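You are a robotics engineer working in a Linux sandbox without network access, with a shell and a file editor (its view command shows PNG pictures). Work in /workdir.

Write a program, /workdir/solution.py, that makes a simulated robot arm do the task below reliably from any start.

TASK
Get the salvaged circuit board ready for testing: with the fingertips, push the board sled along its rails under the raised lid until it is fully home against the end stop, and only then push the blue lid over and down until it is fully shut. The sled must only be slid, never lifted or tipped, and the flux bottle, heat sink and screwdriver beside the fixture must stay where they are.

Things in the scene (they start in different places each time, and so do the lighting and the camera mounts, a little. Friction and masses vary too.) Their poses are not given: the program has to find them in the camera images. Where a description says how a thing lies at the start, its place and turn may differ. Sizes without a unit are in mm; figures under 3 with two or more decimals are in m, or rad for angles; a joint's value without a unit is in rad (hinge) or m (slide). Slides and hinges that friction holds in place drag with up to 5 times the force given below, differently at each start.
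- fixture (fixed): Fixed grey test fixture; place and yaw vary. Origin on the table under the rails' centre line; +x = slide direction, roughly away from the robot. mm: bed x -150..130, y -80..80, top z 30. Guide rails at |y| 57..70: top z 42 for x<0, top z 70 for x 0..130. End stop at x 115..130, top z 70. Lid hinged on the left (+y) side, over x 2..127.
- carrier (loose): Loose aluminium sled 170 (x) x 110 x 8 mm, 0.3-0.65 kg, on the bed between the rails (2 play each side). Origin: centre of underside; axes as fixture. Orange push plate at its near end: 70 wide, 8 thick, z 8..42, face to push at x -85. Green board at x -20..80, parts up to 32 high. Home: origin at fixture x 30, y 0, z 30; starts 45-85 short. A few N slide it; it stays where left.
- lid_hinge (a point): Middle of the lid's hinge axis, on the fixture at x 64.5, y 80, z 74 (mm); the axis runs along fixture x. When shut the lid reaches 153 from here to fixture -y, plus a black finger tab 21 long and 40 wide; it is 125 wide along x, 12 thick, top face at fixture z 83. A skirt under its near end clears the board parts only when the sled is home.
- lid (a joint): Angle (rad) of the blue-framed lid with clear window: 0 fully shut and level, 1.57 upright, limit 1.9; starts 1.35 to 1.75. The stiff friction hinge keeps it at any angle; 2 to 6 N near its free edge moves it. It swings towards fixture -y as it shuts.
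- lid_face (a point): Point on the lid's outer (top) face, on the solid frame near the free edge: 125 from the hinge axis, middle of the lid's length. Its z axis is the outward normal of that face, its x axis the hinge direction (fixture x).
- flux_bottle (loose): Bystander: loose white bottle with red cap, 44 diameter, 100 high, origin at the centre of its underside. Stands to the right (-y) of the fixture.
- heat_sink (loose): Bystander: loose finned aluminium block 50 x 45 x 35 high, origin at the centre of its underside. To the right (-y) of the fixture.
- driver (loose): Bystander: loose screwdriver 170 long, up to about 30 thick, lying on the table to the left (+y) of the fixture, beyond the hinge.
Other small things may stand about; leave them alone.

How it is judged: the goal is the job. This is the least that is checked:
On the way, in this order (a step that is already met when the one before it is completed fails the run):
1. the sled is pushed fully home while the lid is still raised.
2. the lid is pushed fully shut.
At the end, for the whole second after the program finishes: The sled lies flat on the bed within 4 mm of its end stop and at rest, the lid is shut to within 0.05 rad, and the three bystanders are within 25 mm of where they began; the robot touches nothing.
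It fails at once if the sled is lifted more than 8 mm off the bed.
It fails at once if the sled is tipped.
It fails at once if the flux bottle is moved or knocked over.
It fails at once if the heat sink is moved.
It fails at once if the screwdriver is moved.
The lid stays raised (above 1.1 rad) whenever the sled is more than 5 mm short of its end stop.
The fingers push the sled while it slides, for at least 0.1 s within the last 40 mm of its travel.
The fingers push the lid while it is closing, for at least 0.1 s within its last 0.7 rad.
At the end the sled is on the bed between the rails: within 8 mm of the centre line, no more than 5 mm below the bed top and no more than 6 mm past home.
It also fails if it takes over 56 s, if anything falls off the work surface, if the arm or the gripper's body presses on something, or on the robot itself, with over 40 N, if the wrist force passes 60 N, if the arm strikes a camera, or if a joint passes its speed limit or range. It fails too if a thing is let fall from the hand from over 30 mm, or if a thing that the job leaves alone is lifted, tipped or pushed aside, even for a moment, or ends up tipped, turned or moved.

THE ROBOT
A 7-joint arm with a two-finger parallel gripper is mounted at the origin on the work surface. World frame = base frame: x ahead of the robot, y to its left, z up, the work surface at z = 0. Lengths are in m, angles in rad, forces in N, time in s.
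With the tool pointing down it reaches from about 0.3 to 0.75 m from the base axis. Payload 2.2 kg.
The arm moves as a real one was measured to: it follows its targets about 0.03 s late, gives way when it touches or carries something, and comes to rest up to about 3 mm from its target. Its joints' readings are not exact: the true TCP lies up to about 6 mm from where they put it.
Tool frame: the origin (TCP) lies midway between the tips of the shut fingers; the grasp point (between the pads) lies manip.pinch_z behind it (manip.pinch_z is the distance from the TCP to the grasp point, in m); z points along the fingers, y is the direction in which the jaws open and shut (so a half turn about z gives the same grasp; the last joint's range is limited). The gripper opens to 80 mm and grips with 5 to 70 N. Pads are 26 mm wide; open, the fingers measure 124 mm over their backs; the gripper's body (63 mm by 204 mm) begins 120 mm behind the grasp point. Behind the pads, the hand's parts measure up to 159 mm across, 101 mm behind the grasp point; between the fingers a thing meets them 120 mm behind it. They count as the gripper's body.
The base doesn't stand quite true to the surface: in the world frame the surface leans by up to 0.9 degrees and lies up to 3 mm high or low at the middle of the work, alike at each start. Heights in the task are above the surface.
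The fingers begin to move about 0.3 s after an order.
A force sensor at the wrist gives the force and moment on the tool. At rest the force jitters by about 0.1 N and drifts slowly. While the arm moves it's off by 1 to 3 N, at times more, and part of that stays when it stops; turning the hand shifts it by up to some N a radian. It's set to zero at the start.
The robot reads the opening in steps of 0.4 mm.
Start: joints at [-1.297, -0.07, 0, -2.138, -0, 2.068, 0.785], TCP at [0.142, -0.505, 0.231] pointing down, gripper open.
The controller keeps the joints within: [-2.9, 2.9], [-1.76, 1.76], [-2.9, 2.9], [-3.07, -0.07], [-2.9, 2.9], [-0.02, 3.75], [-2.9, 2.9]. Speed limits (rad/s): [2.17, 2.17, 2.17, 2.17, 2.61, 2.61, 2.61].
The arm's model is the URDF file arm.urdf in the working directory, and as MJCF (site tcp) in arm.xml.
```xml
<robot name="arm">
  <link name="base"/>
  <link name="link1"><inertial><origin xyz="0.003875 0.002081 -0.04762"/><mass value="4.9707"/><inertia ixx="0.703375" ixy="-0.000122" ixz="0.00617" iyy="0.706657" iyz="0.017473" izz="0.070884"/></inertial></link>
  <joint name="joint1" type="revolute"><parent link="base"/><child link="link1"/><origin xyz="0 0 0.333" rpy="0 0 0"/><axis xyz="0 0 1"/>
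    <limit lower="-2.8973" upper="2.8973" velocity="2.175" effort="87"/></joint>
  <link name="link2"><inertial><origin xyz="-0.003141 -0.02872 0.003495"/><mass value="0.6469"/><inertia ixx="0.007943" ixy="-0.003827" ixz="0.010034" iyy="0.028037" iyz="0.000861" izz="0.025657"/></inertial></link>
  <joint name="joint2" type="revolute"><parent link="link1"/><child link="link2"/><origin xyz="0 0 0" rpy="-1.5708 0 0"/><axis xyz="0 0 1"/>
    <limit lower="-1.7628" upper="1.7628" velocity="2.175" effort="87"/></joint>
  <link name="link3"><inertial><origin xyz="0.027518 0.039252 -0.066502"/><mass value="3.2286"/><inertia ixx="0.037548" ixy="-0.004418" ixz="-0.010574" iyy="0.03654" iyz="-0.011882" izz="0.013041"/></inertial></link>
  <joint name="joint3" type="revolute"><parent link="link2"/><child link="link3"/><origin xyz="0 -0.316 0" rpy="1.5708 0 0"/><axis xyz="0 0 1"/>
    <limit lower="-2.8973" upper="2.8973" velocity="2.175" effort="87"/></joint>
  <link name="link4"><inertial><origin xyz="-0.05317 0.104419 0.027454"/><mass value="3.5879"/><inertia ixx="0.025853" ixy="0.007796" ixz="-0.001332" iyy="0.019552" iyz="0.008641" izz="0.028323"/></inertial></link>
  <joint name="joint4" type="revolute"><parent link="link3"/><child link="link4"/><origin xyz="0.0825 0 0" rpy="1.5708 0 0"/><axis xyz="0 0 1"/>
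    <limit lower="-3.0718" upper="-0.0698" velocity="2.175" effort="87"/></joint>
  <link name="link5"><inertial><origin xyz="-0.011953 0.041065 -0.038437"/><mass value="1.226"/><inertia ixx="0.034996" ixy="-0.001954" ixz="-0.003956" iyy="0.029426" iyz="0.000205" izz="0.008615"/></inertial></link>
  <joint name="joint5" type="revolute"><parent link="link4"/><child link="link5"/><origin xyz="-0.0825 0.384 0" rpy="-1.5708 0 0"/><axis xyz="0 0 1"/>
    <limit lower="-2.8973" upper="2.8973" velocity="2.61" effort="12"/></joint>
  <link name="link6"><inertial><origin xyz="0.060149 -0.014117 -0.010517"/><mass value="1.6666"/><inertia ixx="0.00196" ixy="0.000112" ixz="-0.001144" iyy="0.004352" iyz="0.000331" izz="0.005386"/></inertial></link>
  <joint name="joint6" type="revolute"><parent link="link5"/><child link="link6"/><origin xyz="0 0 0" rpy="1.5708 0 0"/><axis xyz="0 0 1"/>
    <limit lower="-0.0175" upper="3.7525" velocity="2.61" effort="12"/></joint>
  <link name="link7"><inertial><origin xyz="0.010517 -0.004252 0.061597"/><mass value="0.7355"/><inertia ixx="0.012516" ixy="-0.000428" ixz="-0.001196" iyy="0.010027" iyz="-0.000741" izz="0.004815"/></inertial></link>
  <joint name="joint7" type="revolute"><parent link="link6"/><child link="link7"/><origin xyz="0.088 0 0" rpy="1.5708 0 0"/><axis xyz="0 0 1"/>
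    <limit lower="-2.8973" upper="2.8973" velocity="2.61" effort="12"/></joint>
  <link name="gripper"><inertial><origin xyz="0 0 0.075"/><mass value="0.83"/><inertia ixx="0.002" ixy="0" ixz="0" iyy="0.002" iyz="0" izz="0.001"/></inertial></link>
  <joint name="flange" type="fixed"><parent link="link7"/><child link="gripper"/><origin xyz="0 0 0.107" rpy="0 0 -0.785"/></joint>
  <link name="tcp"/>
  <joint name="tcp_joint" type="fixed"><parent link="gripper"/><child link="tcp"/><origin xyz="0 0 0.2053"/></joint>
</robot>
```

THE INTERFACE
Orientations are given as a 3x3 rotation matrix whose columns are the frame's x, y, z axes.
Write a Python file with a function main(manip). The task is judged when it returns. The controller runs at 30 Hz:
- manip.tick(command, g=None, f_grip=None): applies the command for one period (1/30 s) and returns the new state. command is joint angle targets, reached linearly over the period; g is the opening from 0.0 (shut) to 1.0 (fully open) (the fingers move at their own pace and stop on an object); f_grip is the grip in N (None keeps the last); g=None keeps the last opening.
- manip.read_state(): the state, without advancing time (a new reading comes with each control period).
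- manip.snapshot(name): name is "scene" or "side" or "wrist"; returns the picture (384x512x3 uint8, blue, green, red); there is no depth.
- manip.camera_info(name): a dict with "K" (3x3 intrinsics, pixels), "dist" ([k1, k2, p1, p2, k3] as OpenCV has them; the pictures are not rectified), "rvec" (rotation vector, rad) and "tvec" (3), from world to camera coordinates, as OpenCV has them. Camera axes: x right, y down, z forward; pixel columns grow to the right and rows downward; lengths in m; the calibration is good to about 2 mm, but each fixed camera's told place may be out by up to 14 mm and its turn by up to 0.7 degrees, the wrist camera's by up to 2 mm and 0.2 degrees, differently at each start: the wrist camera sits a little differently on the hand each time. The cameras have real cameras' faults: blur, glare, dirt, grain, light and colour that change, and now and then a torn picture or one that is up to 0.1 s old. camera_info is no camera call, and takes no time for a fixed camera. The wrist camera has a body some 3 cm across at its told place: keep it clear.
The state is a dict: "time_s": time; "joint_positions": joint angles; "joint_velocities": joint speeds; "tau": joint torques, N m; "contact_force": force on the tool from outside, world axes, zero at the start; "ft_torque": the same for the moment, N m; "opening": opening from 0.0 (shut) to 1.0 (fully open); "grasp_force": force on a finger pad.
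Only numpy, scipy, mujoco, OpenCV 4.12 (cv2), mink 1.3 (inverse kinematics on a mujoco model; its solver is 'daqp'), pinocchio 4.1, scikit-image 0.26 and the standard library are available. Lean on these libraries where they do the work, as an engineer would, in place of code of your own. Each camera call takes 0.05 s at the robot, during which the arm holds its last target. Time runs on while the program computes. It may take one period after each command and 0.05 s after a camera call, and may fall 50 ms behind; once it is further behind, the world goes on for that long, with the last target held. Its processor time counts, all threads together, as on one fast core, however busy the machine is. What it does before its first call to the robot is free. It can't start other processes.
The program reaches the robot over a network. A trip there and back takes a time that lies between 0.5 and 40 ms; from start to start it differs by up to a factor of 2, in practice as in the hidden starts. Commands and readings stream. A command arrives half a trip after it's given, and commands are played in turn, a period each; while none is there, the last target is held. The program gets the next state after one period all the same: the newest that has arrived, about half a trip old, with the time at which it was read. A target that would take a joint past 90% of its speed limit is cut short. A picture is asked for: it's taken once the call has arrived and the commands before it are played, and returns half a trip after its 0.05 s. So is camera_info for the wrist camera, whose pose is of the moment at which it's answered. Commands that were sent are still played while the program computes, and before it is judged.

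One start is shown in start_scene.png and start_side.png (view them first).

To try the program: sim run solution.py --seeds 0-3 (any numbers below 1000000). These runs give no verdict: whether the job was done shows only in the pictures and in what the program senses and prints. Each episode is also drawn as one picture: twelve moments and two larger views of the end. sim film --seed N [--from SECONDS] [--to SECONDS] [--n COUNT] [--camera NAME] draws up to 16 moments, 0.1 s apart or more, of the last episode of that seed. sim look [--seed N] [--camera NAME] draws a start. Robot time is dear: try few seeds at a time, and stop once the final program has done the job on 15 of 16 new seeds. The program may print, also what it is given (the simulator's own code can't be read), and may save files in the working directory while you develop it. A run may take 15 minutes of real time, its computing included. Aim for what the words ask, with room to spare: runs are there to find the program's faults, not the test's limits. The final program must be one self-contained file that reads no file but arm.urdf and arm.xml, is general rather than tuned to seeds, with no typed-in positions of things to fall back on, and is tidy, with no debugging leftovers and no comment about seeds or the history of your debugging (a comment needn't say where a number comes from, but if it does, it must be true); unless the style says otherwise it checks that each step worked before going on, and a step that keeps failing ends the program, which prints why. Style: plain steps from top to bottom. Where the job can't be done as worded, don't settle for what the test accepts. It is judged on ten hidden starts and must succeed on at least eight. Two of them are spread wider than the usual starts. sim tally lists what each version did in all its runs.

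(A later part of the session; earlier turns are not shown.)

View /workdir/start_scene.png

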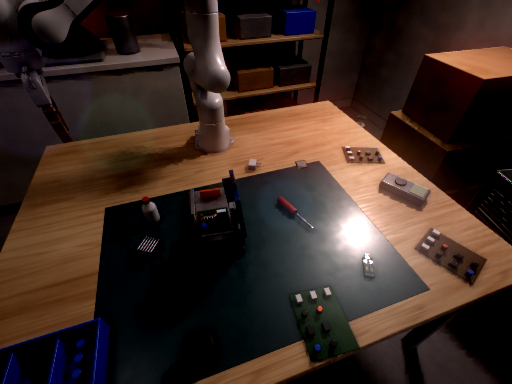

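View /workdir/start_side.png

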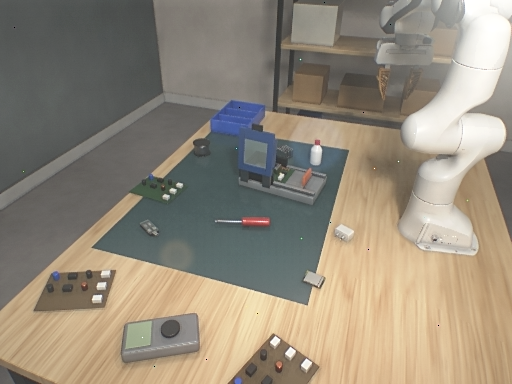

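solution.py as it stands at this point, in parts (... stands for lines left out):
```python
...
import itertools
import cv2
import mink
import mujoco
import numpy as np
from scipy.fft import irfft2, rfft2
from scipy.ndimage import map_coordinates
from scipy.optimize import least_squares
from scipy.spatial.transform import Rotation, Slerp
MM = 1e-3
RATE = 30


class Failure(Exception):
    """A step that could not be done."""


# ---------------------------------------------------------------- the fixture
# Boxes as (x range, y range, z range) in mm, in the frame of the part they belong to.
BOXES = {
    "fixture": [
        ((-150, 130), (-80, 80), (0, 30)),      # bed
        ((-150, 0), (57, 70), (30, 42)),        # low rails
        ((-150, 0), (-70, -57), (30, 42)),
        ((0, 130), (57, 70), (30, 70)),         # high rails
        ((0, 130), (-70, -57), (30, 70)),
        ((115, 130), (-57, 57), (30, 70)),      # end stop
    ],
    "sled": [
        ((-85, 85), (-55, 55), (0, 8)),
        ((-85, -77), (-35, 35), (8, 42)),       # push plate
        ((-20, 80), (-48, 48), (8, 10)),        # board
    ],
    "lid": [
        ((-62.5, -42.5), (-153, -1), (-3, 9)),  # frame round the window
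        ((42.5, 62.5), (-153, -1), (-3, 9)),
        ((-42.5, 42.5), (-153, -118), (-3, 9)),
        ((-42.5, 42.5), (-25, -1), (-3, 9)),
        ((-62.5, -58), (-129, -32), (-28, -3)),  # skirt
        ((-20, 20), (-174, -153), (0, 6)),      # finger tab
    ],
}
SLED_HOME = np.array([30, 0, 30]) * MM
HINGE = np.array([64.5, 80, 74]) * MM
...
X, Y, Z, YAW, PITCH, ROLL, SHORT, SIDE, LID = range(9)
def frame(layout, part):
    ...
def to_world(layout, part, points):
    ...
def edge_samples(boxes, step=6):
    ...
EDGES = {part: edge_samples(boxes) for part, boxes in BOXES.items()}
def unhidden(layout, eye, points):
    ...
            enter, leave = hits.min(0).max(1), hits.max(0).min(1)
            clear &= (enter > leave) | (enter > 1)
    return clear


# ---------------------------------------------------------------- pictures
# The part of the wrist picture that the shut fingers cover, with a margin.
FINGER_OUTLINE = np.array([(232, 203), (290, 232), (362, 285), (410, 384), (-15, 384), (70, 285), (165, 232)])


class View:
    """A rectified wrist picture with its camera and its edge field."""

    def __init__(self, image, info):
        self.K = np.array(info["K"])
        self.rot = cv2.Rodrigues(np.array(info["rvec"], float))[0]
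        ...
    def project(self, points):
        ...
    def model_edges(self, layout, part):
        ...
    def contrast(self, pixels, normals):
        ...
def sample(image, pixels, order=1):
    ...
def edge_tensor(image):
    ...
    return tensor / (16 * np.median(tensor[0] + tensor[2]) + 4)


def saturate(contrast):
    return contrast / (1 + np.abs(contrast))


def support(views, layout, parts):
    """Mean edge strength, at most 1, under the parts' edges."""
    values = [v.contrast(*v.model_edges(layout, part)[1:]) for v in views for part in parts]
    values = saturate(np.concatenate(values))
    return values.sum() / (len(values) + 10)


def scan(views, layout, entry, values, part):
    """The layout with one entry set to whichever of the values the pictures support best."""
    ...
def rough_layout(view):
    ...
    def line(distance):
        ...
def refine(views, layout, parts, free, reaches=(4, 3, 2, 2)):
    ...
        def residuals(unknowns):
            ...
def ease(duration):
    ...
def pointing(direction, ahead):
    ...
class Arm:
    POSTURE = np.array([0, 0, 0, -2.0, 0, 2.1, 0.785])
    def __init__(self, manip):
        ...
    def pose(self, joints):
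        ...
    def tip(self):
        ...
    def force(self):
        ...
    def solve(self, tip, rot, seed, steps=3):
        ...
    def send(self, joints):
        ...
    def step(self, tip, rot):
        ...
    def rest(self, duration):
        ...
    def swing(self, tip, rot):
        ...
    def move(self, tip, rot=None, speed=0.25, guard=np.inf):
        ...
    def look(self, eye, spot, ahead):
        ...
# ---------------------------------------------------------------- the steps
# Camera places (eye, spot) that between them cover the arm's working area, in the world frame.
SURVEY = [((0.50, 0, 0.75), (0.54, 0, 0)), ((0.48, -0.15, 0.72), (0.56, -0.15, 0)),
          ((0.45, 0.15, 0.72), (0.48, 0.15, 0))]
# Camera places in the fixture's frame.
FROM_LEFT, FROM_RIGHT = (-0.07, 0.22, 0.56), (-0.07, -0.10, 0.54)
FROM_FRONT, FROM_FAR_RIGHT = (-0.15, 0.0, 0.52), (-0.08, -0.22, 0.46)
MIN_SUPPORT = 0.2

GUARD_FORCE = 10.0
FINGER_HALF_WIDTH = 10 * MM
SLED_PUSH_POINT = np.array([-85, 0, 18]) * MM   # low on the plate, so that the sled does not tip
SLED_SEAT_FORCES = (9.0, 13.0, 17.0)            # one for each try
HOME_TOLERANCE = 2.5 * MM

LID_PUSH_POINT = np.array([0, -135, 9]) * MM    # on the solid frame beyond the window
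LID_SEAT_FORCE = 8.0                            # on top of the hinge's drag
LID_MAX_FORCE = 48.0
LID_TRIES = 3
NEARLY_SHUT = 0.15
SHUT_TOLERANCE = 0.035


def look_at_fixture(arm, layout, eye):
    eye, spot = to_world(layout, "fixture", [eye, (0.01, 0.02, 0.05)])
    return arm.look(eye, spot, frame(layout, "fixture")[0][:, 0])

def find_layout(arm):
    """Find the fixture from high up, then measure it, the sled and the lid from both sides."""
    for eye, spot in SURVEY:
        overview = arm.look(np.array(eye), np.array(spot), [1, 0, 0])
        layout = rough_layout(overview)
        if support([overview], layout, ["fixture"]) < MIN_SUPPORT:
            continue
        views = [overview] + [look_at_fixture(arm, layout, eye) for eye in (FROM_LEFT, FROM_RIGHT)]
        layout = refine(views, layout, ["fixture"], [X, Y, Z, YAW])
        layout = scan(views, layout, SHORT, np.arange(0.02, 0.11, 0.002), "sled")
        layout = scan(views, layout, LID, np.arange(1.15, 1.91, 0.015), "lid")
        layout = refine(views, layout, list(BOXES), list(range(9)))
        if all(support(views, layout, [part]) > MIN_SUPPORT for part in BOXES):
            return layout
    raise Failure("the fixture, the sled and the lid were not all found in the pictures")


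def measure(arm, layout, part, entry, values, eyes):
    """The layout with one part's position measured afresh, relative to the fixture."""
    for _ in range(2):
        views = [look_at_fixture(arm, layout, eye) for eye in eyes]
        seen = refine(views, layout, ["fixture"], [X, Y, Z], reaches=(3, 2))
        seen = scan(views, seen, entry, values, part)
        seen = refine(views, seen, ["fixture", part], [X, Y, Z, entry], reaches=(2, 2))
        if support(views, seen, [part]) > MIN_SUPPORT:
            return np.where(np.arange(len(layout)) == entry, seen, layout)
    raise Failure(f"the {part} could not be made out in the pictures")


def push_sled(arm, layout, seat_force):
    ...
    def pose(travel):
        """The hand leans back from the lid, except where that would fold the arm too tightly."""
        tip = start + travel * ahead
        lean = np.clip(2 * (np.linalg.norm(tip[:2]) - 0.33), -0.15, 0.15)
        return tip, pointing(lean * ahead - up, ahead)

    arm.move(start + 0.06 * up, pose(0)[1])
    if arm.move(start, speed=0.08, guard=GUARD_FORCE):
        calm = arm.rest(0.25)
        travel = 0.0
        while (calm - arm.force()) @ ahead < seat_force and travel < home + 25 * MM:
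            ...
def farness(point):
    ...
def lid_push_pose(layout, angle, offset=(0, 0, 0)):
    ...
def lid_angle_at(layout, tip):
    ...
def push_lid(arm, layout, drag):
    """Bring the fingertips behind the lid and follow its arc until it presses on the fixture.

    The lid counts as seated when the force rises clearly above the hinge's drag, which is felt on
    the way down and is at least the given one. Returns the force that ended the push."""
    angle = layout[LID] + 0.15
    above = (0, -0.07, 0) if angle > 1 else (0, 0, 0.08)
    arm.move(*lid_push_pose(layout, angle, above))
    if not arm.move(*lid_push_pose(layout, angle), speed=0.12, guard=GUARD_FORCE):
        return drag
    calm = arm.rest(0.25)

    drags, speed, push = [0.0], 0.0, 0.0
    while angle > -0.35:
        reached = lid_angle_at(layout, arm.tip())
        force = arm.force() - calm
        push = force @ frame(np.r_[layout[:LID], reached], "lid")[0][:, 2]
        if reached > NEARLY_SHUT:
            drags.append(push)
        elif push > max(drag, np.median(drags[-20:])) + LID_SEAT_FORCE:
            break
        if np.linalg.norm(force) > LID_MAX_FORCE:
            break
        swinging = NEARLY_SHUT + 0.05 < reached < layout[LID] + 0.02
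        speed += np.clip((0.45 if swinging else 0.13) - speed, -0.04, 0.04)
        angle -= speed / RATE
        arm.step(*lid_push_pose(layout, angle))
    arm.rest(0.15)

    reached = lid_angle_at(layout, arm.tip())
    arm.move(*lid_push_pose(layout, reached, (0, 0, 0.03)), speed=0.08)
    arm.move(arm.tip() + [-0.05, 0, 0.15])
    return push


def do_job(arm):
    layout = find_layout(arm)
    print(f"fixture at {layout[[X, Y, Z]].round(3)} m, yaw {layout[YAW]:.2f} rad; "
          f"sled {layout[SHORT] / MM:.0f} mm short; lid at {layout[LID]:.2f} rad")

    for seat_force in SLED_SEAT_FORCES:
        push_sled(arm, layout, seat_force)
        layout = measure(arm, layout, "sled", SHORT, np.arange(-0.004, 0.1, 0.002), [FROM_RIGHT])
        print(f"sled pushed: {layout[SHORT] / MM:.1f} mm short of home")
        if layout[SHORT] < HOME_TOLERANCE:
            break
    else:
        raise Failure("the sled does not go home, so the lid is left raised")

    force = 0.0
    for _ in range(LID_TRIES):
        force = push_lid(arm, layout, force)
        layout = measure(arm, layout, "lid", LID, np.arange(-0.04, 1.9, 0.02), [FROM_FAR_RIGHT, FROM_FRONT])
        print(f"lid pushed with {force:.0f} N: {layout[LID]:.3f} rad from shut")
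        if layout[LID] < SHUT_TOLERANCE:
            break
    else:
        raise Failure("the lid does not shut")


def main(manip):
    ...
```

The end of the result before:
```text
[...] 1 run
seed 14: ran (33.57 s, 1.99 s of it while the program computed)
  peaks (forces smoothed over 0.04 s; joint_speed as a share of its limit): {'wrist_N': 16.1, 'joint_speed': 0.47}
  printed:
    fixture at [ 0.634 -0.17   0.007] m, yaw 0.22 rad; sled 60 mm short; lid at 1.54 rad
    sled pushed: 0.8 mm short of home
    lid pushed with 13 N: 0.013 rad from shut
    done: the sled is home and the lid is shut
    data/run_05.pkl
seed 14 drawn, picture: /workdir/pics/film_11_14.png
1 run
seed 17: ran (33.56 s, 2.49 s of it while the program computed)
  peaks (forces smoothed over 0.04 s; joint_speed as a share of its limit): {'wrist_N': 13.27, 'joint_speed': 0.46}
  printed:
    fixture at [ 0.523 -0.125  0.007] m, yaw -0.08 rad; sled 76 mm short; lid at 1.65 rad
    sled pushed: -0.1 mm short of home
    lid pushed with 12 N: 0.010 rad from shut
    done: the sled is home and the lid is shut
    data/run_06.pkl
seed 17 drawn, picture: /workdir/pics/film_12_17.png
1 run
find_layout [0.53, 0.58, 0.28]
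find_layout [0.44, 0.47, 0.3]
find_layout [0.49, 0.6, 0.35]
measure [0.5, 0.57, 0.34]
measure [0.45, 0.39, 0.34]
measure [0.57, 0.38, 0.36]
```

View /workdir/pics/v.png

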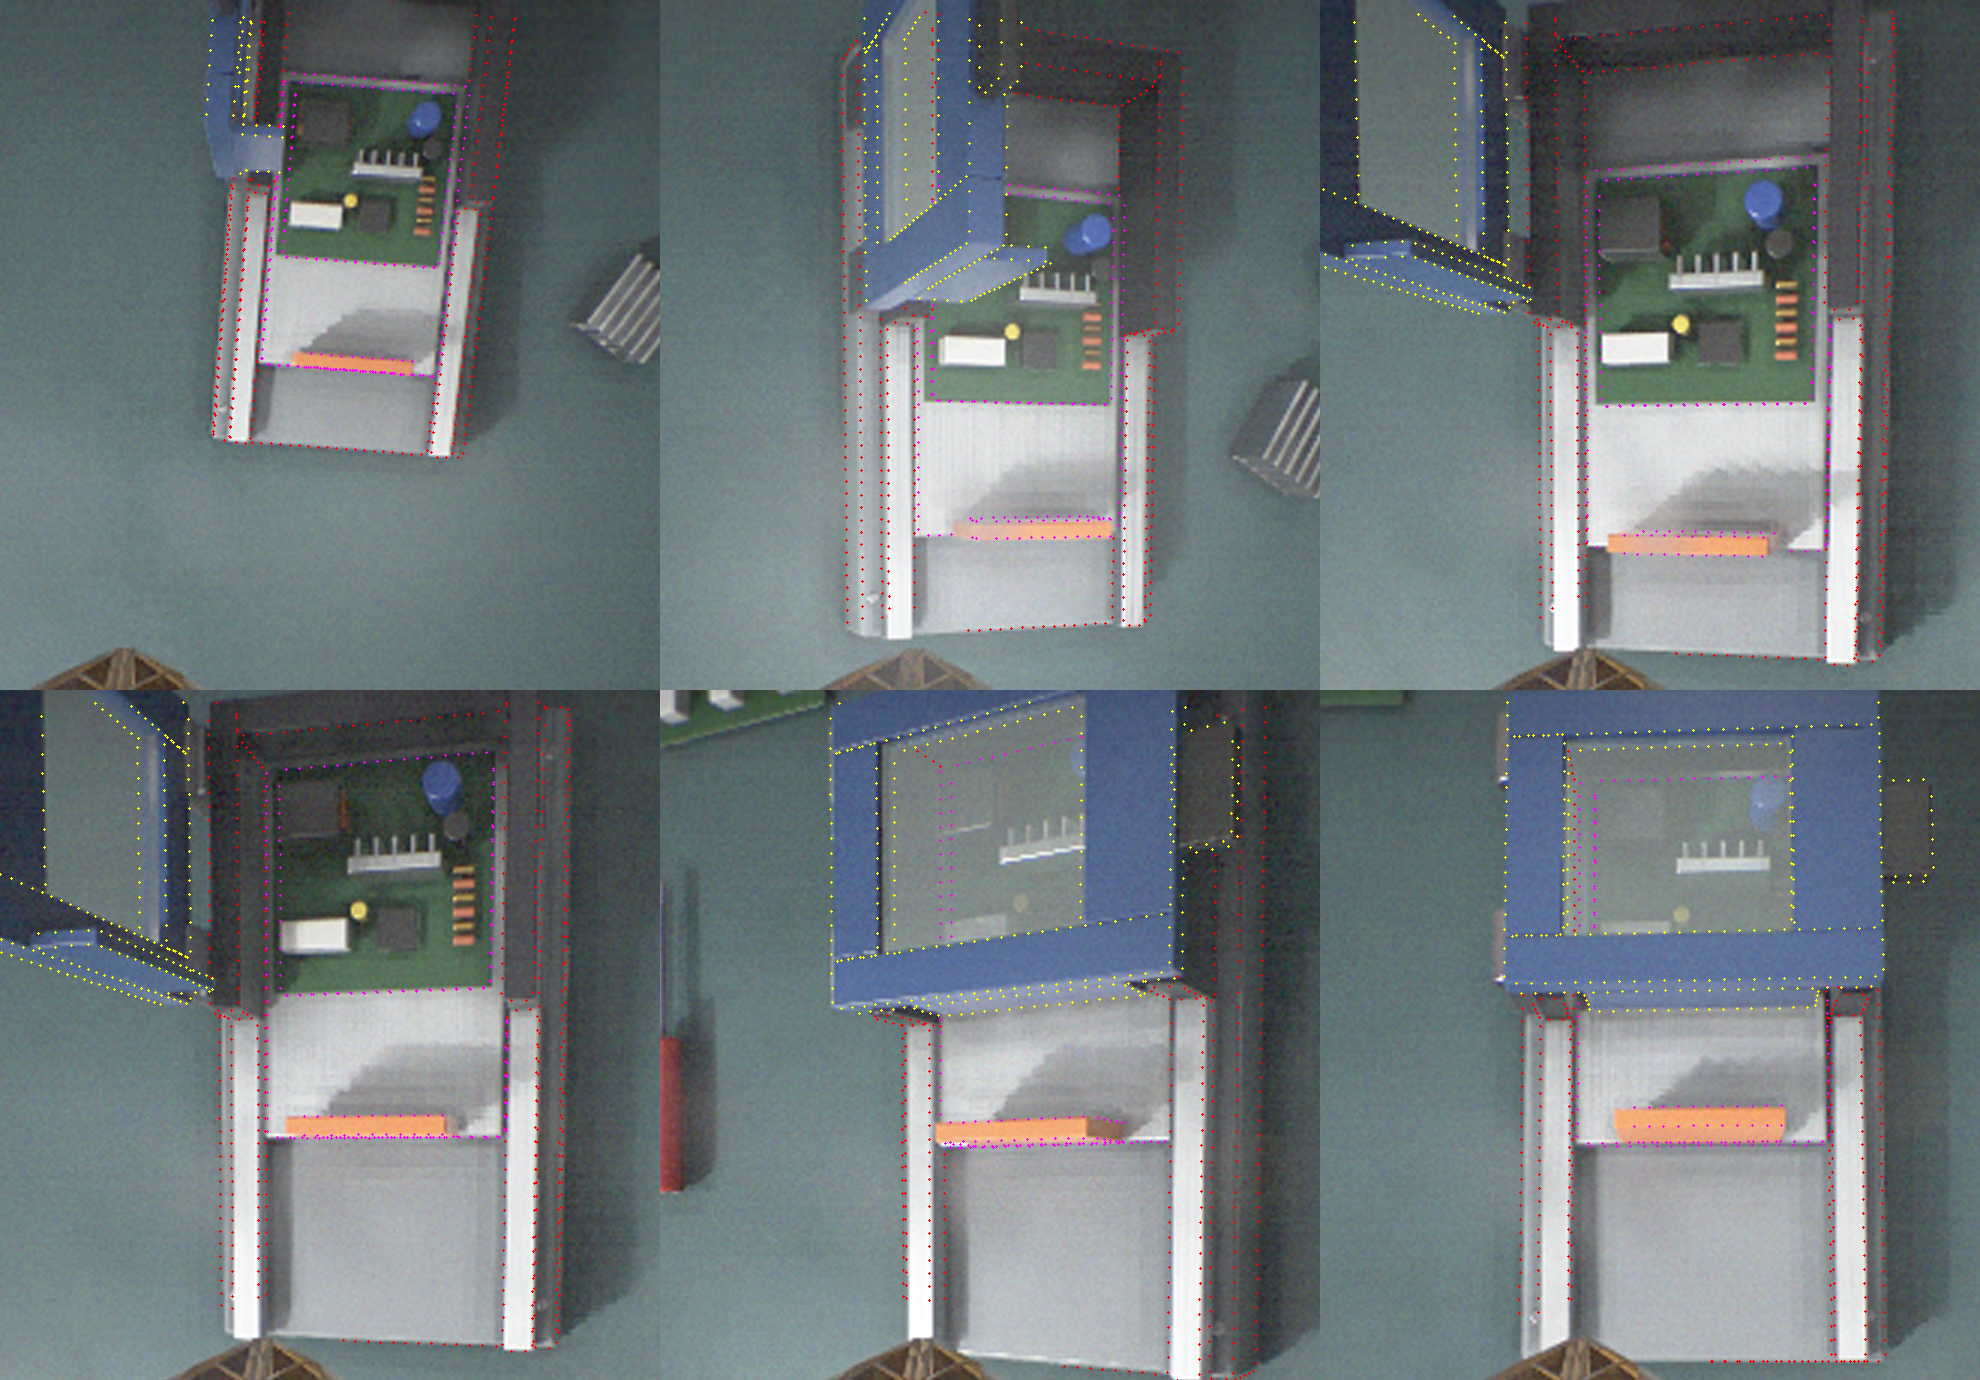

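```bash
cd /workdir; python - <<'E'
v=open('solution.py').read()
def rep(a,b):
    global v
    assert v.count(a)==1,a
    v=v.replace(a,b)
rep('''        layout = refine(views, layout, ["fixture"], [X, Y, Z, YAW])
''','''        fits = [refine(views, guess, ["fixture"], [X, Y, Z, YAW]) for guess in (layout, rough_layout(views[-1]))]
        layout = max(fits, key=lambda fit: support(views, fit, ["fixture"]))
''')
open('solution.py','w').write(v)
E
cat > dev/stress.py <<'E'
import sys,pickle,glob; sys.path.insert(0,'.')
import solution as S
from solution import *
np.set_printoptions(precision=1,suppress=True,linewidth=170)
rng=np.random.default_rng(0)
def deg(im,m):
    f=im.astype(np.float32)
    if m=='dark': f=f*.3+rng.normal(0,4,f.shape)
    if m=='noise': f=f+rng.normal(0,12,f.shape)
    if m=='blur': f=cv2.GaussianBlur(f,(0,0),1.8)+rng.normal(0,3,f.shape)
    if m=='bright': f=f*1.7*[.8,1,1.15]
    if m=='glare':
        y,x=np.mgrid[:384,:512]; g=np.exp(-((x-rng.uniform(200,320))**2+(y-rng.uniform(60,160))**2)/2/60**2)[...,None]*.85; f=f*(1-g)+255*g
    return np.clip(f,0,255).astype(np.uint8)
for fn in sorted(glob.glob('data/run_*.pkl'))[1:]:
    G=pickle.load(open(fn,'rb')); L0=G['marks'][0][4]
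    for m in ['none','dark','noise','blur','bright','glare','hide']:
        V=[View(deg(a,m),b) for a,b in G['views']]
        if m=='hide': V[0].free[int(V[0].project(to_world(L0,'fixture',[-.1,0,.04]))[1]):]=0
        class A:
            it=iter(V[:3])
            def look(s,*a): return next(s.it)
        try:
            L=find_layout(A()); a=A(); a.it=iter(V[3:4]); s=measure(a,L,'sled',SHORT,np.arange(-0.004, 0.1, 0.002),[FROM_RIGHT])[SHORT]
            a.it=iter(V[4:]); l=measure(a,L,'lid',LID,np.arange(-0.04,1.9,.02),[FROM_RIGHT]*len(V[4:]))[LID]
            print(fn[9:11],m,((L-L0)*1e3)[[X,Y,Z,YAW,SHORT,LID]],['%.2f'%support(V[:3],L,[p]) for p in BOXES],'%.1f %.3f'%(s*1e3,l))
        except (StopIteration,Failure) as e: print(fn,m,'retry',['%.2f'%support(V[:3],L0,[p]) for p in BOXES])
    V=[View(*a) for a in G['views'][:3]]
    print('  wrong:',['%.2f'%support(V,L0+np.eye(9)[e]*d,[p]) for e,d,p in [(X,.02,'fixture'),(Y,.013,'fixture'),(Y,.2,'fixture'),(SHORT,.015,'sled'),(LID,.1,'lid'),(LID,-.15,'lid')]])
E
OMP_NUM_THREADS=1 python dev/stress.py
```

```text
01 none [ 0.  -0.   0.   0.   0.   0.1] ['0.54', '0.70', '0.38'] 0.8 0.025
data/run_01.pkl dark retry ['0.26', '0.41', '0.16']
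data/run_01.pkl noise retry ['0.29', '0.44', '0.18']
01 blur [-0.5  0.2  0.2  3.9 -0.2  3.3] ['0.34', '0.44', '0.27'] 1.1 0.045
01 bright [ 0.   0.  -0.  -0.1  0.1  0.1] ['0.57', '0.70', '0.40'] 0.9 0.023
01 glare [-0.1  0.  -0.2  1.5 -0.   2.3] ['0.37', '0.48', '0.21'] 0.7 0.020
01 hide [ 0.  -0.  -0.1 -0.   0.  -0.1] ['0.53', '0.69', '0.38'] 0.8 0.024
  wrong: ['0.23', '0.35', '0.07', '0.35', '0.23', '0.20']
02 none [0. 0. 0. 0. 0. 0.] ['0.58', '0.69', '0.44'] 0.6 0.025
02 dark [-0.2  0.3 -0.8  0.7 -0.2  2.5] ['0.31', '0.40', '0.20'] 0.1 0.024
02 noise [-0.1  0.3 -0.5  0.3 -0.2  1.8] ['0.34', '0.43', '0.22'] 0.4 0.026
02 blur [-0.3  0.4  0.6  1.7 -0.2  1.2] ['0.37', '0.45', '0.29'] 0.4 0.053
02 bright [-0.  -0.1 -0.   0.5  0.1  1.3] ['0.59', '0.68', '0.46'] 0.7 0.027
02 glare [-0.1  0.  -0.5 -0.2  0.   2.8] ['0.43', '0.54', '0.27'] 0.7 0.023
02 hide [ 0.  -0.   0.  -0.1  0.1  0.2] ['0.56', '0.67', '0.44'] 0.6 0.025
  wrong: ['0.37', '0.37', '0.00', '0.34', '0.25', '0.22']
03 none [0. 0. 0. 0. 0. 0.] ['0.49', '0.58', '0.40'] 0.9 0.026
data/run_03.pkl dark retry ['0.26', '0.34', '0.20']
data/run_03.pkl noise retry ['0.28', '0.37', '0.22']
03 blur [ 0.  -0.2 -1.2  3.1  0.3  3.6] ['0.35', '0.39', '0.30'] 0.5 0.037
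03 bright [ 0.  -0.   0.1  0.   0.  -0.4] ['0.52', '0.59', '0.43'] 0.9 0.024
data/run_03.pkl glare retry ['0.37', '0.43', '0.31']
03 hide [-0.   0.   0.  -0.1 -0.  -0.2] ['0.48', '0.59', '0.40'] 0.9 0.026
  wrong: ['0.28', '0.28', '-0.04', '0.27', '0.26', '0.16']
04 none [-0.  -0.  -0.  -0.  -0.   0.1] ['0.49', '0.58', '0.33'] -0.4 0.016
data/run_04.pkl dark retry ['0.30', '0.37', '0.18']
data/run_04.pkl noise retry ['0.33', '0.40', '0.19']
04 blur [-0.2 -0.3 -0.7  1.6 -0.1  5.2] ['0.39', '0.40', '0.26'] -0.5 0.021
04 bright [ 0.1 -0.1 -0.2  0.7 -0.1  2.6] ['0.43', '0.49', '0.34'] -0.5 0.019
data/run_04.pkl glare retry ['0.39', '0.44', '0.22']
04 hide [-0.   0.  -0.  -0.2 -0.   0.4] ['0.47', '0.57', '0.33'] -0.4 0.016
  wrong: ['0.35', '0.29', '0.02', '0.22', '0.19', '0.13']
05 none [0. 0. 0. 0. 0. 0.] ['0.49', '0.61', '0.37'] 0.8 0.015
data/run_05.pkl dark retry ['0.28', '0.37', '0.19']
05 noise [-0.1  0.1 -0.5  0.6 -0.1  5. ] ['0.31', '0.40', '0.21'] 0.6 0.021
05 blur [-0.  -0.4 -0.7 -0.7 -0.   7.4] ['0.36', '0.40', '0.28'] 0.7 0.036
05 bright [ 0.  -0.   0.1  0.2  0.1  0. ] ['0.50', '0.59', '0.38'] 0.9 0.019
05 glare [ 0.1  0.1 -0.7  1.4  0.1  2.3] ['0.33', '0.37', '0.30'] 0.9 0.017
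05 hide [-0.1  0.   0.1 -0.1 -0.1  0.3] ['0.48', '0.60', '0.37'] 0.8 0.015
  wrong: ['0.19', '0.29', '0.03', '0.24', '0.25', '0.15']
06 none [-0.  -0.  -0.  -0.1  0.  -0. ] ['0.55', '0.65', '0.40'] -0.1 0.010
data/run_06.pkl dark retry ['0.30', '0.39', '0.17']
data/run_06.pkl noise retry ['0.32', '0.41', '0.19']
06 blur [-0.2 -0.4 -1.2  4.2 -0.1 12.4] ['0.39', '0.43', '0.26'] -0.5 0.016
06 bright [ 0.  -0.2  0.2  1.   0.2  1.3] ['0.55', '0.63', '0.42'] -0.3 0.009
06 glare [ 0.1  0.1 -0.4 -0.3  0.2  1. ] ['0.43', '0.52', '0.28'] -0.2 0.008
06 hide [-0.   0.  -0.  -0.2 -0.   0.4] ['0.54', '0.65', '0.40'] -0.1 0.010
  wrong: ['0.40', '0.35', '0.02', '0.29', '0.24', '0.15']
```

```bash
cd /workdir; python - <<'E'
v=open('solution.py').read()
def rep(a,b):
    global v
    assert v.count(a)==1,a
    v=v.replace(a,b)
rep("def scan(",'''def stands_out(views, layout, part):
    """Whether the pictures show the part where the layout has it, more clearly than to either side."""
    entry, nudge = {"fixture": (X, 15 * MM), "sled": (SHORT, 12 * MM), "lid": (LID, 0.15)}[part]
    before, here, after = (support(views, layout + k * nudge * np.eye(9)[entry], [part]) for k in (-1, 0, 1))
    return here > max(MIN_SUPPORT, 1.1 * before, 1.1 * after)


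def scan(''')
rep("MIN_SUPPORT = 0.2\n","")
rep("(165, 232)])\n","(165, 232)])\nMIN_SUPPORT = 0.12\n")
rep("all(support(views, layout, [part]) > MIN_SUPPORT for","all(stands_out(views, layout, part) for")
rep("if support(views, seen, [part]) > MIN_SUPPORT:","if stands_out(views, seen, part):")
rep('''def support(views, layout, parts):
    """Mean edge strength, at most 1, under the parts' edges."""
    values = [v.contrast(*v.model_edges(layout, part)[1:]) for v in views for part in parts]
''','''def support(views, layout, part):
    """Mean edge strength, at most 1, under a part's edges."""
    values = [view.contrast(*view.model_edges(layout, part)[1:]) for view in views]
''')
import re
v=re.sub(r'(support\(.*?), \[(part|"fixture")\]\)',r'\1, \2)',v)
rep('''    else:
        raise Failure("the lid does not shut")
''','''        if arm.state["time_s"] > LAST_TRY_BY:
            raise Failure("the lid does not look shut, and there is no time for another push")
    else:
        raise Failure("the lid does not shut")
''')
rep("LID_TRIES = 3\n","LID_TRIES = 3\nLAST_TRY_BY = 41.0                              # s; a later try would overrun the time allowed\n")
open('solution.py','w').write(v)
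E
grep -n "support(" solution.py; sed -i -E 's/,\[p\]\)/,p)/g' dev/stress.py dev/an.py dev/tv.py; sed -i "s/'%.2f'%support(V,L0+np.eye(9)\[e\]\*d,p)/bool(stands_out(V,L0+np.eye(9)[e]*d,p))/" dev/stress.py; OMP_NUM_THREADS=1 python dev/stress.py | grep -v -e none -e bright
```

```text
160:def support(views, layout, part):
170:    before, here, after = (support(views, layout + k * nudge * np.eye(9)[entry], part) for k in (-1, 0, 1))
178:    return max(trials, key=lambda trial: support(views, trial, part))
378:        if support([overview], layout, "fixture") < MIN_SUPPORT:
382:        layout = max(fits, key=lambda fit: support(views, fit, "fixture"))
01 dark [-0.2  0.  -0.2  1.1 -0.2  2. ] ['0.26', '0.41', '0.16'] 0.8 0.020
01 noise [-0.1 -0.  -0.3  1.  -0.1  1.6] ['0.29', '0.44', '0.18'] 0.9 0.020
01 blur [-0.5  0.2  0.2  3.9 -0.2  3.3] ['0.34', '0.44', '0.27'] 1.1 0.045
01 glare [-0.1  0.  -0.2  1.5 -0.   2.3] ['0.37', '0.48', '0.21'] 0.7 0.020
01 hide [ 0.  -0.  -0.1 -0.   0.  -0.1] ['0.53', '0.69', '0.38'] 0.8 0.024
  wrong: [False, True, False, False, False, False]
02 dark [-0.2  0.3 -0.8  0.7 -0.2  2.5] ['0.31', '0.40', '0.20'] 0.1 0.024
02 noise [-0.1  0.3 -0.5  0.3 -0.2  1.8] ['0.34', '0.43', '0.22'] 0.4 0.026
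02 blur [-0.3  0.4  0.6  1.7 -0.2  1.2] ['0.37', '0.45', '0.29'] 0.4 0.053
02 glare [-0.1  0.  -0.5 -0.2  0.   2.8] ['0.43', '0.54', '0.27'] 0.7 0.023
02 hide [ 0.  -0.   0.  -0.1  0.1  0.2] ['0.56', '0.67', '0.44'] 0.6 0.025
  wrong: [False, True, False, False, False, False]
03 dark [ 0.   0.1 -0.4  0.2 -0.   1.2] ['0.26', '0.35', '0.20'] 1.0 0.025
03 noise [ 0.   0.1 -0.3  0.6 -0.   1.7] ['0.28', '0.37', '0.22'] 0.9 0.028
03 blur [ 0.  -0.2 -1.2  3.1  0.3  3.6] ['0.35', '0.39', '0.30'] 0.5 0.037
03 glare [-0.  -0.  -0.1 -0.2 -0.  -0.8] ['0.37', '0.43', '0.31'] 1.0 0.022
03 hide [-0.   0.   0.  -0.1 -0.  -0.2] ['0.48', '0.59', '0.40'] 0.9 0.026
  wrong: [False, True, False, False, False, False]
04 dark [-0.1  0.1 -0.7 -0.8 -0.1  4.6] ['0.31', '0.38', '0.18'] -0.6 0.019
04 noise [-0.1  0.1 -0.6  0.  -0.1  4. ] ['0.33', '0.40', '0.20'] -0.6 0.018
04 blur [-0.2 -0.3 -0.7  1.6 -0.1  5.2] ['0.39', '0.40', '0.26'] -0.5 0.021
04 glare [-0.   0.1 -0.5 -0.2  0.   2.9] ['0.39', '0.45', '0.22'] -0.5 0.017
04 hide [-0.   0.  -0.  -0.2 -0.   0.4] ['0.47', '0.57', '0.33'] -0.4 0.016
  wrong: [False, True, False, False, False, False]
05 dark [-0.1  0.1 -0.7  0.5 -0.1  5.6] ['0.29', '0.36', '0.20'] 0.8 0.021
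05 noise [-0.1  0.1 -0.5  0.6 -0.1  5. ] ['0.31', '0.40', '0.21'] 0.6 0.021
05 blur [-0.  -0.4 -0.7 -0.7 -0.   7.4] ['0.36', '0.40', '0.28'] 0.7 0.036
05 glare [ 0.1  0.1 -0.7  1.4  0.1  2.3] ['0.33', '0.37', '0.30'] 0.9 0.017
05 hide [-0.1  0.   0.1 -0.1 -0.1  0.3] ['0.48', '0.60', '0.37'] 0.8 0.015
  wrong: [False, True, False, False, False, False]
06 dark [-0.1 -0.  -0.2  0.6  0.   7.1] ['0.30', '0.40', '0.17'] -0.3 0.016
06 noise [-0.  -0.   0.   0.6  0.1  5.3] ['0.33', '0.43', '0.19'] -0.4 0.015
06 blur [-0.2 -0.4 -1.2  4.2 -0.1 12.4] ['0.39', '0.43', '0.26'] -0.5 0.016
06 glare [ 0.1  0.1 -0.4 -0.3  0.2  1. ] ['0.43', '0.52', '0.28'] -0.2 0.008
06 hide [-0.   0.  -0.  -0.2 -0.   0.4] ['0.54', '0.65', '0.40'] -0.1 0.010
  wrong: [False, True, False, False, False, False]
```

```bash
cd /workdir; python - <<'E'
v=open('solution.py').read()
a=v.index('    entry, nudge = {'); b=v.index("def scan(")
v=v[:a]+'''    nearby = [layout + sign * nudge * np.eye(9)[entry] for entry, nudge in NUDGES[part] for sign in (-1, 1)]
    return support(views, layout, part) > max(MIN_SUPPORT, *(1.1 * support(views, near, part) for near in nearby))


'''+v[b:]
v=v.replace("MIN_SUPPORT = 0.12\n",'MIN_SUPPORT = 0.12\nNUDGES = {"fixture": [(X, 15 * MM), (Y, 13 * MM)], "sled": [(SHORT, 12 * MM)], "lid": [(LID, 0.15)]}\n')
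open('solution.py','w').write(v)
s=v.replace("travel < home + 25 * MM:","travel < home + (25 if seat_force>10 else -8) * MM:").replace("while angle > -0.35:","while angle > (-0.35 if drag else 0.04):")
open('dev/fault.py','w').write(s+open('dev/hook.py').read())
E
OMP_NUM_THREADS=1 python dev/stress.py | grep -e retry -e wrong; sim run dev/fault.py --seeds 3; sed -n 225,520p solution.py
```

```text
  wrong: [False, False, False, False, False, False]
  wrong: [False, False, False, False, False, False]
  wrong: [False, False, False, False, False, False]
  wrong: [False, False, False, False, False, False]
  wrong: [False, False, False, False, False, False]
  wrong: [False, False, False, False, False, False]
seed 3: ran (52.1 s, 3.25 s of it while the program computed)
  peaks (forces smoothed over 0.04 s; joint_speed as a share of its limit): {'wrist_N': 16.37, 'joint_speed': 0.49}
  printed:
    fixture at [ 0.526 -0.176  0.007] m, yaw 0.05 rad; sled 82 mm short; lid at 1.65 rad
    sled pushed: 7.3 mm short of home
    sled pushed: 0.5 mm short of home
    lid pushed with 6 N: 0.054 rad from shut
    lid pushed with 14 N: 0.013 rad from shut
    done: the sled is home and the lid is shut
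    data/run_07.pkl
seed 3 drawn, picture: /workdir/pics/film_13_3.png
1 run
            local, pixels, normals = view.model_edges(layout, part)
            line = (pixels + shifts[i])[:, None] + offsets[:, None] * normals[:, None]
            contrast = view.contrast(line, normals[:, None])
            peaks = (contrast[:, 1:-1] >= contrast[:, :-2]) & (contrast[:, 1:-1] > contrast[:, 2:])
            merit = peaks * saturate(contrast[:, 1:-1]) * (1 - 0.5 * (offsets[1:-1] / reach) ** 2)
            good = merit.max(1, initial=0) > 0.25
            best = merit[good].argmax(1)
            matches.append((i, part, local[good], line[good, best + 1], normals[good], merit[good].max(1, initial=0)))

        def residuals(unknowns):
            layout[free], shifts[:] = unknowns[:len(free)], unknowns[len(free):].reshape(-1, 2)
            errors = np.concatenate([
                merit * ((views[i].project(to_world(layout, part, local)) + shifts[i] - found) * normals).sum(1)
                for i, part, local, found, normals, merit in matches])
            return np.r_[errors / (1 + (errors / 0.5) ** 2) ** 0.25, 2 * layout / spread, 1.5 * shifts.ravel()]

        residuals(least_squares(residuals, np.r_[layout[free], shifts.ravel()], x_scale="jac", max_nfev=8).x)
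    return layout


# ---------------------------------------------------------------- the arm
def ease(duration):
    """Fractions of a smooth move, one for each control period."""
    t = np.linspace(0, 1, int(duration * RATE) + 2)[1:]
    return t * t * (3 - 2 * t)


def pointing(direction, ahead):
    """Tool orientation with the fingers along a direction and the camera side facing ahead."""
    z = direction / np.linalg.norm(direction)
    y = np.cross(z, ahead)
    y /= np.linalg.norm(y)
    return np.c_[np.cross(y, z), y, z]


class Arm:
    POSTURE = np.array([0, 0, 0, -2.0, 0, 2.1, 0.785])

    def __init__(self, manip):
        model = mujoco.MjModel.from_xml_path("arm.xml")
        self.ik, self.fk = mink.Configuration(model), mink.Configuration(model)
        self.tool = mink.FrameTask("tcp", "site", position_cost=1.0, orientation_cost=0.3, lm_damping=0.1)
        self.posture = mink.PostureTask(model, cost=0.01, gain=0.01)
        self.posture.set_target(self.POSTURE)
        self.limits = [mink.ConfigurationLimit(model, min_distance_from_limits=0.08)]
        self.manip = manip
        self.state = manip.read_state()
        self.target = np.array(self.state["joint_positions"])
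        info = manip.camera_info("wrist")
        eye = -cv2.Rodrigues(np.array(info["rvec"], float))[0].T @ np.ravel(info["tvec"])
        tip, rot = self.pose(self.target)
        self.eye_in_tool = (eye - tip) @ rot

    def pose(self, joints):
        self.fk.update(np.array(joints))
        pose = self.fk.get_transform_frame_to_world("tcp", "site")
        return pose.translation(), pose.rotation().as_matrix()

    def tip(self):
        return self.pose(self.state["joint_positions"])[0]

    def force(self):
        return np.array(self.state["contact_force"])

    def solve(self, tip, rot, seed, steps=3):
        self.ik.update(seed)
        self.tool.set_target(mink.SE3.from_rotation_and_translation(mink.SO3.from_matrix(rot), tip))
        for _ in range(steps):
            step = mink.solve_ik(self.ik, [self.tool, self.posture], 1.0, "daqp", limits=self.limits)
            self.ik.integrate_inplace(step, 1.0)
        return self.ik.q

    def send(self, joints):
        self.target = joints
        self.state = self.manip.tick(joints, g=0.0, f_grip=60)

    def step(self, tip, rot):
        """One control period towards a nearby tool pose."""
        joints = self.solve(tip, rot, self.target)
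        if np.linalg.norm(self.pose(joints)[0] - tip) > 5 * MM:
            raise Failure(f"the arm cannot reach {tip.round(3)}")
        self.send(joints)

    def rest(self, duration):
        """Hold still, and return the force felt at the end."""
        forces = []
        for _ in range(round(duration * RATE)):
            self.send(self.target)
            forces.append(self.force())
        return np.mean(forces[-3:], axis=0)

    def swing(self, tip, rot):
        """Move in joint space, well above the things on the table."""
        start, goal = self.target, self.solve(tip, rot, self.POSTURE, steps=40)
        for fraction in ease(0.5 + np.abs(goal - start).max() / 0.9):
            self.send(start + fraction * (goal - start))

    def move(self, tip, rot=None, speed=0.25, guard=np.inf):
        """Move the fingertips in a straight line. If they meet the guard force, go back and return False."""
        start, start_rot = self.pose(self.target)
        turn = Slerp([0, 1], Rotation.from_matrix([start_rot, start_rot if rot is None else rot]))
        angle = (turn(0).inv() * turn(1)).magnitude()
        calm = self.force()
        for fraction in ease(0.3 + max(np.linalg.norm(tip - start) / speed, angle / 0.8)):
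            self.step(start + fraction * (tip - start), turn(fraction).as_matrix())
            if np.linalg.norm(self.force() - calm) > guard:
                self.move(start, start_rot)
                print("the fingers met something on their way in")
                return False
        return True

    def look(self, eye, spot, ahead):
        """A view of a spot from the given place; the median of three pictures drops grain and tears."""
        rot = pointing(spot - eye, ahead)
        self.swing(eye - rot @ self.eye_in_tool, rot)
        self.rest(0.3)
        image = np.sort([self.manip.snapshot("wrist") for _ in range(3)], axis=0)[1]
        return View(image, self.manip.camera_info("wrist"))


# ---------------------------------------------------------------- the steps
# Camera places (eye, spot) that between them cover the arm's working area, in the world frame.
SURVEY = [((0.50, 0, 0.75), (0.54, 0, 0)), ((0.48, -0.15, 0.72), (0.56, -0.15, 0)),
          ((0.45, 0.15, 0.72), (0.48, 0.15, 0))]
# Camera places in the fixture's frame.
FROM_LEFT, FROM_RIGHT = (-0.07, 0.22, 0.56), (-0.07, -0.10, 0.54)
FROM_FRONT, FROM_FAR_RIGHT = (-0.15, 0.0, 0.52), (-0.08, -0.22, 0.46)

GUARD_FORCE = 10.0
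FINGER_HALF_WIDTH = 10 * MM
SLED_PUSH_POINT = np.array([-85, 0, 18]) * MM   # low on the plate, so that the sled does not tip
SLED_SEAT_FORCES = (9.0, 13.0, 17.0)            # one for each try
HOME_TOLERANCE = 2.5 * MM

LID_PUSH_POINT = np.array([0, -135, 9]) * MM    # on the solid frame beyond the window
LID_SEAT_FORCE = 8.0                            # on top of the hinge's drag
LID_MAX_FORCE = 48.0
LID_TRIES = 3
LAST_TRY_BY = 41.0                              # s; a later try would overrun the time allowed
NEARLY_SHUT = 0.15
SHUT_TOLERANCE = 0.035


def look_at_fixture(arm, layout, eye):
    eye, spot = to_world(layout, "fixture", [eye, (0.01, 0.02, 0.05)])
    return arm.look(eye, spot, frame(layout, "fixture")[0][:, 0])


def find_layout(arm):
    """Find the fixture from high up, then measure it, the sled and the lid from both sides."""
    for eye, spot in SURVEY:
        overview = arm.look(np.array(eye), np.array(spot), [1, 0, 0])
        layout = rough_layout(overview)
        if support([overview], layout, "fixture") < MIN_SUPPORT:
            continue
        views = [overview] + [look_at_fixture(arm, layout, eye) for eye in (FROM_LEFT, FROM_RIGHT)]
        fits = [refine(views, guess, ["fixture"], [X, Y, Z, YAW]) for guess in (layout, rough_layout(views[-1]))]
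        layout = max(fits, key=lambda fit: support(views, fit, "fixture"))
        layout = scan(views, layout, SHORT, np.arange(0.02, 0.11, 0.002), "sled")
        layout = scan(views, layout, LID, np.arange(1.15, 1.91, 0.015), "lid")
        layout = refine(views, layout, list(BOXES), list(range(9)))
        if all(stands_out(views, layout, part) for part in BOXES):
            return layout
    raise Failure("the fixture, the sled and the lid were not all found in the pictures")


def measure(arm, layout, part, entry, values, eyes):
    """The layout with one part's position measured afresh, relative to the fixture."""
    for _ in range(2):
        views = [look_at_fixture(arm, layout, eye) for eye in eyes]
        seen = refine(views, layout, ["fixture"], [X, Y, Z], reaches=(3, 2))
        seen = scan(views, seen, entry, values, part)
        seen = refine(views, seen, ["fixture", part], [X, Y, Z, entry], reaches=(2, 2))
        if stands_out(views, seen, part):
            return np.where(np.arange(len(layout)) == entry, seen, layout)
    raise Failure(f"the {part} could not be made out in the pictures")


def push_sled(arm, layout, seat_force):
    """Lower the shut fingers behind the push plate and slide the sled until the end stop pushes back."""
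    ahead, _, up = frame(layout, "fixture")[0].T
    gap = 15 * MM
    start = to_world(layout, "sled", SLED_PUSH_POINT) - (FINGER_HALF_WIDTH + gap) * ahead
    home = gap + layout[SHORT]

    def pose(travel):
        """The hand leans back from the lid, except where that would fold the arm too tightly."""
        tip = start + travel * ahead
        lean = np.clip(2 * (np.linalg.norm(tip[:2]) - 0.33), -0.15, 0.15)
        return tip, pointing(lean * ahead - up, ahead)

    arm.move(start + 0.06 * up, pose(0)[1])
    if arm.move(start, speed=0.08, guard=GUARD_FORCE):
        calm = arm.rest(0.25)
        travel = 0.0
        while (calm - arm.force()) @ ahead < seat_force and travel < home + 25 * MM:
            sliding = gap + 3 * MM < travel < home - 6 * MM
            travel += (0.04 if sliding else 0.015) / RATE
            arm.step(*pose(travel))
        arm.rest(0.15)
        arm.move(arm.tip() - gap * ahead, speed=0.08)
    arm.move(arm.tip() + 0.24 * up)


def farness(point):
    """0 within easy reach, rising to 1 at the edge of the arm's reach."""
    return np.clip((np.linalg.norm(point[:2]) - 0.57) / 0.2, 0, 1)


def lid_push_pose(layout, angle, offset=(0, 0, 0)):
    """Tool pose at the push point of the lid at an angle.

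    The fingers lean clear of the lid's face and tab. On a far fixture they lean less, point outward
    and push nearer the robot, beside the tab, which keeps the elbow bent."""
    ahead, left, up = frame(layout, "fixture")[0].T
    wrist = to_world(layout, "fixture", HINGE + [0, 0.15, 0])
    far = farness(wrist)
    lean = 0.19 * np.clip(angle, 0, layout[LID]) ** 2
    lean *= 1 - 0.4 * far * max(left @ wrist / np.linalg.norm(wrist), 0)
    tip = to_world(np.r_[layout[:LID], angle], "lid", LID_PUSH_POINT + offset - [25 * MM * far, 0, 0])
    outward = 0.6 * farness(tip + 0.3 * lean * left)
    return tip, pointing(outward * ahead - np.sin(lean) * left - np.cos(lean) * up, ahead)


def lid_angle_at(layout, tip):
    """The angle at which the lid's outer face passes through a point."""
    rot, origin = frame(layout, "fixture")
    _, y, z = (tip - origin) @ rot - HINGE
    return np.arctan2(z, -y) - np.arcsin(LID_PUSH_POINT[2] / np.hypot(y, z))


def push_lid(arm, layout, drag):
    """Bring the fingertips behind the lid and follow its arc until it presses on the fixture.

    The lid counts as seated when the force rises clearly above the hinge's drag, which is felt on
    the way down and is at least the given one. Returns the force that ended the push."""
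    angle = layout[LID] + 0.15
    above = (0, -0.07, 0) if angle > 1 else (0, 0, 0.08)
    arm.move(*lid_push_pose(layout, angle, above))
    if not arm.move(*lid_push_pose(layout, angle), speed=0.12, guard=GUARD_FORCE):
        return drag
    calm = arm.rest(0.25)

    drags, speed, push = [0.0], 0.0, 0.0
    while angle > -0.35:
        reached = lid_angle_at(layout, arm.tip())
        force = arm.force() - calm
        push = force @ frame(np.r_[layout[:LID], reached], "lid")[0][:, 2]
        if reached > NEARLY_SHUT:
            drags.append(push)
        elif push > max(drag, np.median(drags[-20:])) + LID_SEAT_FORCE:
            break
        if np.linalg.norm(force) > LID_MAX_FORCE:
            break
        swinging = NEARLY_SHUT + 0.05 < reached < layout[LID] + 0.02
        speed += np.clip((0.45 if swinging else 0.13) - speed, -0.04, 0.04)
        angle -= speed / RATE
        arm.step(*lid_push_pose(layout, angle))
    arm.rest(0.15)

    reached = lid_angle_at(layout, arm.tip())
    arm.move(*lid_push_pose(layout, reached, (0, 0, 0.03)), speed=0.08)
    arm.move(arm.tip() + [-0.05, 0, 0.15])
    return push


def do_job(arm):
    layout = find_layout(arm)
    print(f"fixture at {layout[[X, Y, Z]].round(3)} m, yaw {layout[YAW]:.2f} rad; "
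          f"sled {layout[SHORT] / MM:.0f} mm short; lid at {layout[LID]:.2f} rad")

    for seat_force in SLED_SEAT_FORCES:
        push_sled(arm, layout, seat_force)
        layout = measure(arm, layout, "sled", SHORT, np.arange(-0.004, 0.1, 0.002), [FROM_RIGHT])
        print(f"sled pushed: {layout[SHORT] / MM:.1f} mm short of home")
        if layout[SHORT] < HOME_TOLERANCE:
            break
    else:
        raise Failure("the sled does not go home, so the lid is left raised")

    force = 0.0
    for _ in range(LID_TRIES):
        force = push_lid(arm, layout, force)
        layout = measure(arm, layout, "lid", LID, np.arange(-0.04, 1.9, 0.02), [FROM_FAR_RIGHT, FROM_FRONT])
        print(f"lid pushed with {force:.0f} N: {layout[LID]:.3f} rad from shut")
        if layout[LID] < SHUT_TOLERANCE:
            break
        if arm.state["time_s"] > LAST_TRY_BY:
            raise Failure("the lid does not look shut, and there is no time for another push")
    else:
        raise Failure("the lid does not shut")


def main(manip):
    try:
        do_job(Arm(manip))
```

```bash
cd /workdir; python - <<'E'
v=open('solution.py').read()
a="guard=GUARD_FORCE):\n        return drag\n"; assert a in v
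v=v.replace(a,"guard=GUARD_FORCE):\n        arm.move(arm.tip() + [-0.05, 0, 0.08])\n        return drag\n")
v=v.replace("(x range, y range, z range) in mm, in the frame of the part they belong to.","(x range, y range, z range) in mm, in the frame of the part they belong to. The board's\n# width and thickness, the window, the skirt and the tab's thickness are estimated from pictures.")
open('solution.py','w').write(v)
E
sim run solution.py --seeds 100-107
```

```text
seed 100: ran (32.72 s, 2.53 s of it while the program computed)
  peaks (forces smoothed over 0.04 s; joint_speed as a share of its limit): {'wrist_N': 12.73, 'joint_speed': 0.48}
  printed:
    fixture at [ 0.569 -0.043  0.006] m, yaw -0.27 rad; sled 46 mm short; lid at 1.63 rad
    sled pushed: -0.2 mm short of home
    lid pushed with 11 N: 0.017 rad from shut
    done: the sled is home and the lid is shut
seed 101: ran (34.13 s, 2.81 s of it while the program computed)
  peaks (forces smoothed over 0.04 s; joint_speed as a share of its limit): {'wrist_N': 16.1, 'joint_speed': 0.57}
  printed:
    fixture at [0.59  0.056 0.005] m, yaw 0.06 rad; sled 73 mm short; lid at 1.75 rad
    sled pushed: 0.0 mm short of home
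    lid pushed with 14 N: 0.015 rad from shut
    done: the sled is home and the lid is shut
seed 102: ran (33.6 s, 3.08 s of it while the program computed)
  peaks (forces smoothed over 0.04 s; joint_speed as a share of its limit): {'wrist_N': 15.1, 'joint_speed': 0.6}
  printed:
    fixture at [ 0.619 -0.001  0.003] m, yaw -0.12 rad; sled 58 mm short; lid at 1.83 rad
    sled pushed: -0.1 mm short of home
    lid pushed with 14 N: 0.027 rad from shut
    done: the sled is home and the lid is shut
seed 103: ran (34.23 s, 2.86 s of it while the program computed)
  peaks (forces smoothed over 0.04 s; joint_speed as a share of its limit): {'wrist_N': 13.07, 'joint_speed': 0.46}
  printed:
    fixture at [ 0.497 -0.105  0.005] m, yaw 0.22 rad; sled 51 mm short; lid at 1.64 rad
    sled pushed: 0.4 mm short of home
    lid pushed with 11 N: 0.016 rad from shut
    done: the sled is home and the lid is shut
seed 104: ran (34.56 s, 3.25 s of it while the program computed)
  peaks (forces smoothed over 0.04 s; joint_speed as a share of its limit): {'wrist_N': 16.27, 'joint_speed': 0.55}
  printed:
    fixture at [0.583 0.052 0.005] m, yaw -0.22 rad; sled 70 mm short; lid at 1.61 rad
    sled pushed: 0.0 mm short of home
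    lid pushed with 15 N: 0.013 rad from shut
    done: the sled is home and the lid is shut
seed 105: ran (33.17 s, 2.53 s of it while the program computed)
  peaks (forces smoothed over 0.04 s; joint_speed as a share of its limit): {'wrist_N': 15.68, 'joint_speed': 0.46}
  printed:
    fixture at [ 0.548 -0.018  0.005] m, yaw 0.01 rad; sled 69 mm short; lid at 1.60 rad
    sled pushed: 0.1 mm short of home
    lid pushed with 14 N: 0.014 rad from shut
    done: the sled is home and the lid is shut
seed 106: ran (32.78 s, 2.32 s of it while the program computed)
  peaks (forces smoothed over 0.04 s; joint_speed as a share of its limit): {'wrist_N': 16.33, 'joint_speed': 0.46}
  printed:
    fixture at [ 0.501 -0.23   0.007] m, yaw -0.02 rad; sled 47 mm short; lid at 1.49 rad
    sled pushed: 0.5 mm short of home
    lid pushed with 14 N: 0.019 rad from shut
    done: the sled is home and the lid is shut
seed 107: ran (33.26 s, 2.45 s of it while the program computed)
  peaks (forces smoothed over 0.04 s; joint_speed as a share of its limit): {'wrist_N': 14.05, 'joint_speed': 0.46}
  printed:
    fixture at [ 0.491 -0.087  0.005] m, yaw 0.14 rad; sled 66 mm short; lid at 1.43 rad
    sled pushed: 0.1 mm short of home
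    lid pushed with 12 N: 0.017 rad from shut
    done: the sled is home and the lid is shut
seed 100 drawn, picture: /workdir/pics/film_21_100.png
seed 101 drawn, picture: /workdir/pics/film_21_101.png
seed 102 drawn, picture: /workdir/pics/film_21_102.png
seed 103 drawn, picture: /workdir/pics/film_21_103.png
seed 104 drawn, picture: /workdir/pics/film_21_104.png
seed 105 drawn, picture: /workdir/pics/film_21_105.png
seed 106 drawn, picture: /workdir/pics/film_21_106.png
seed 107 drawn, picture: /workdir/pics/film_21_107.png
8 run
```

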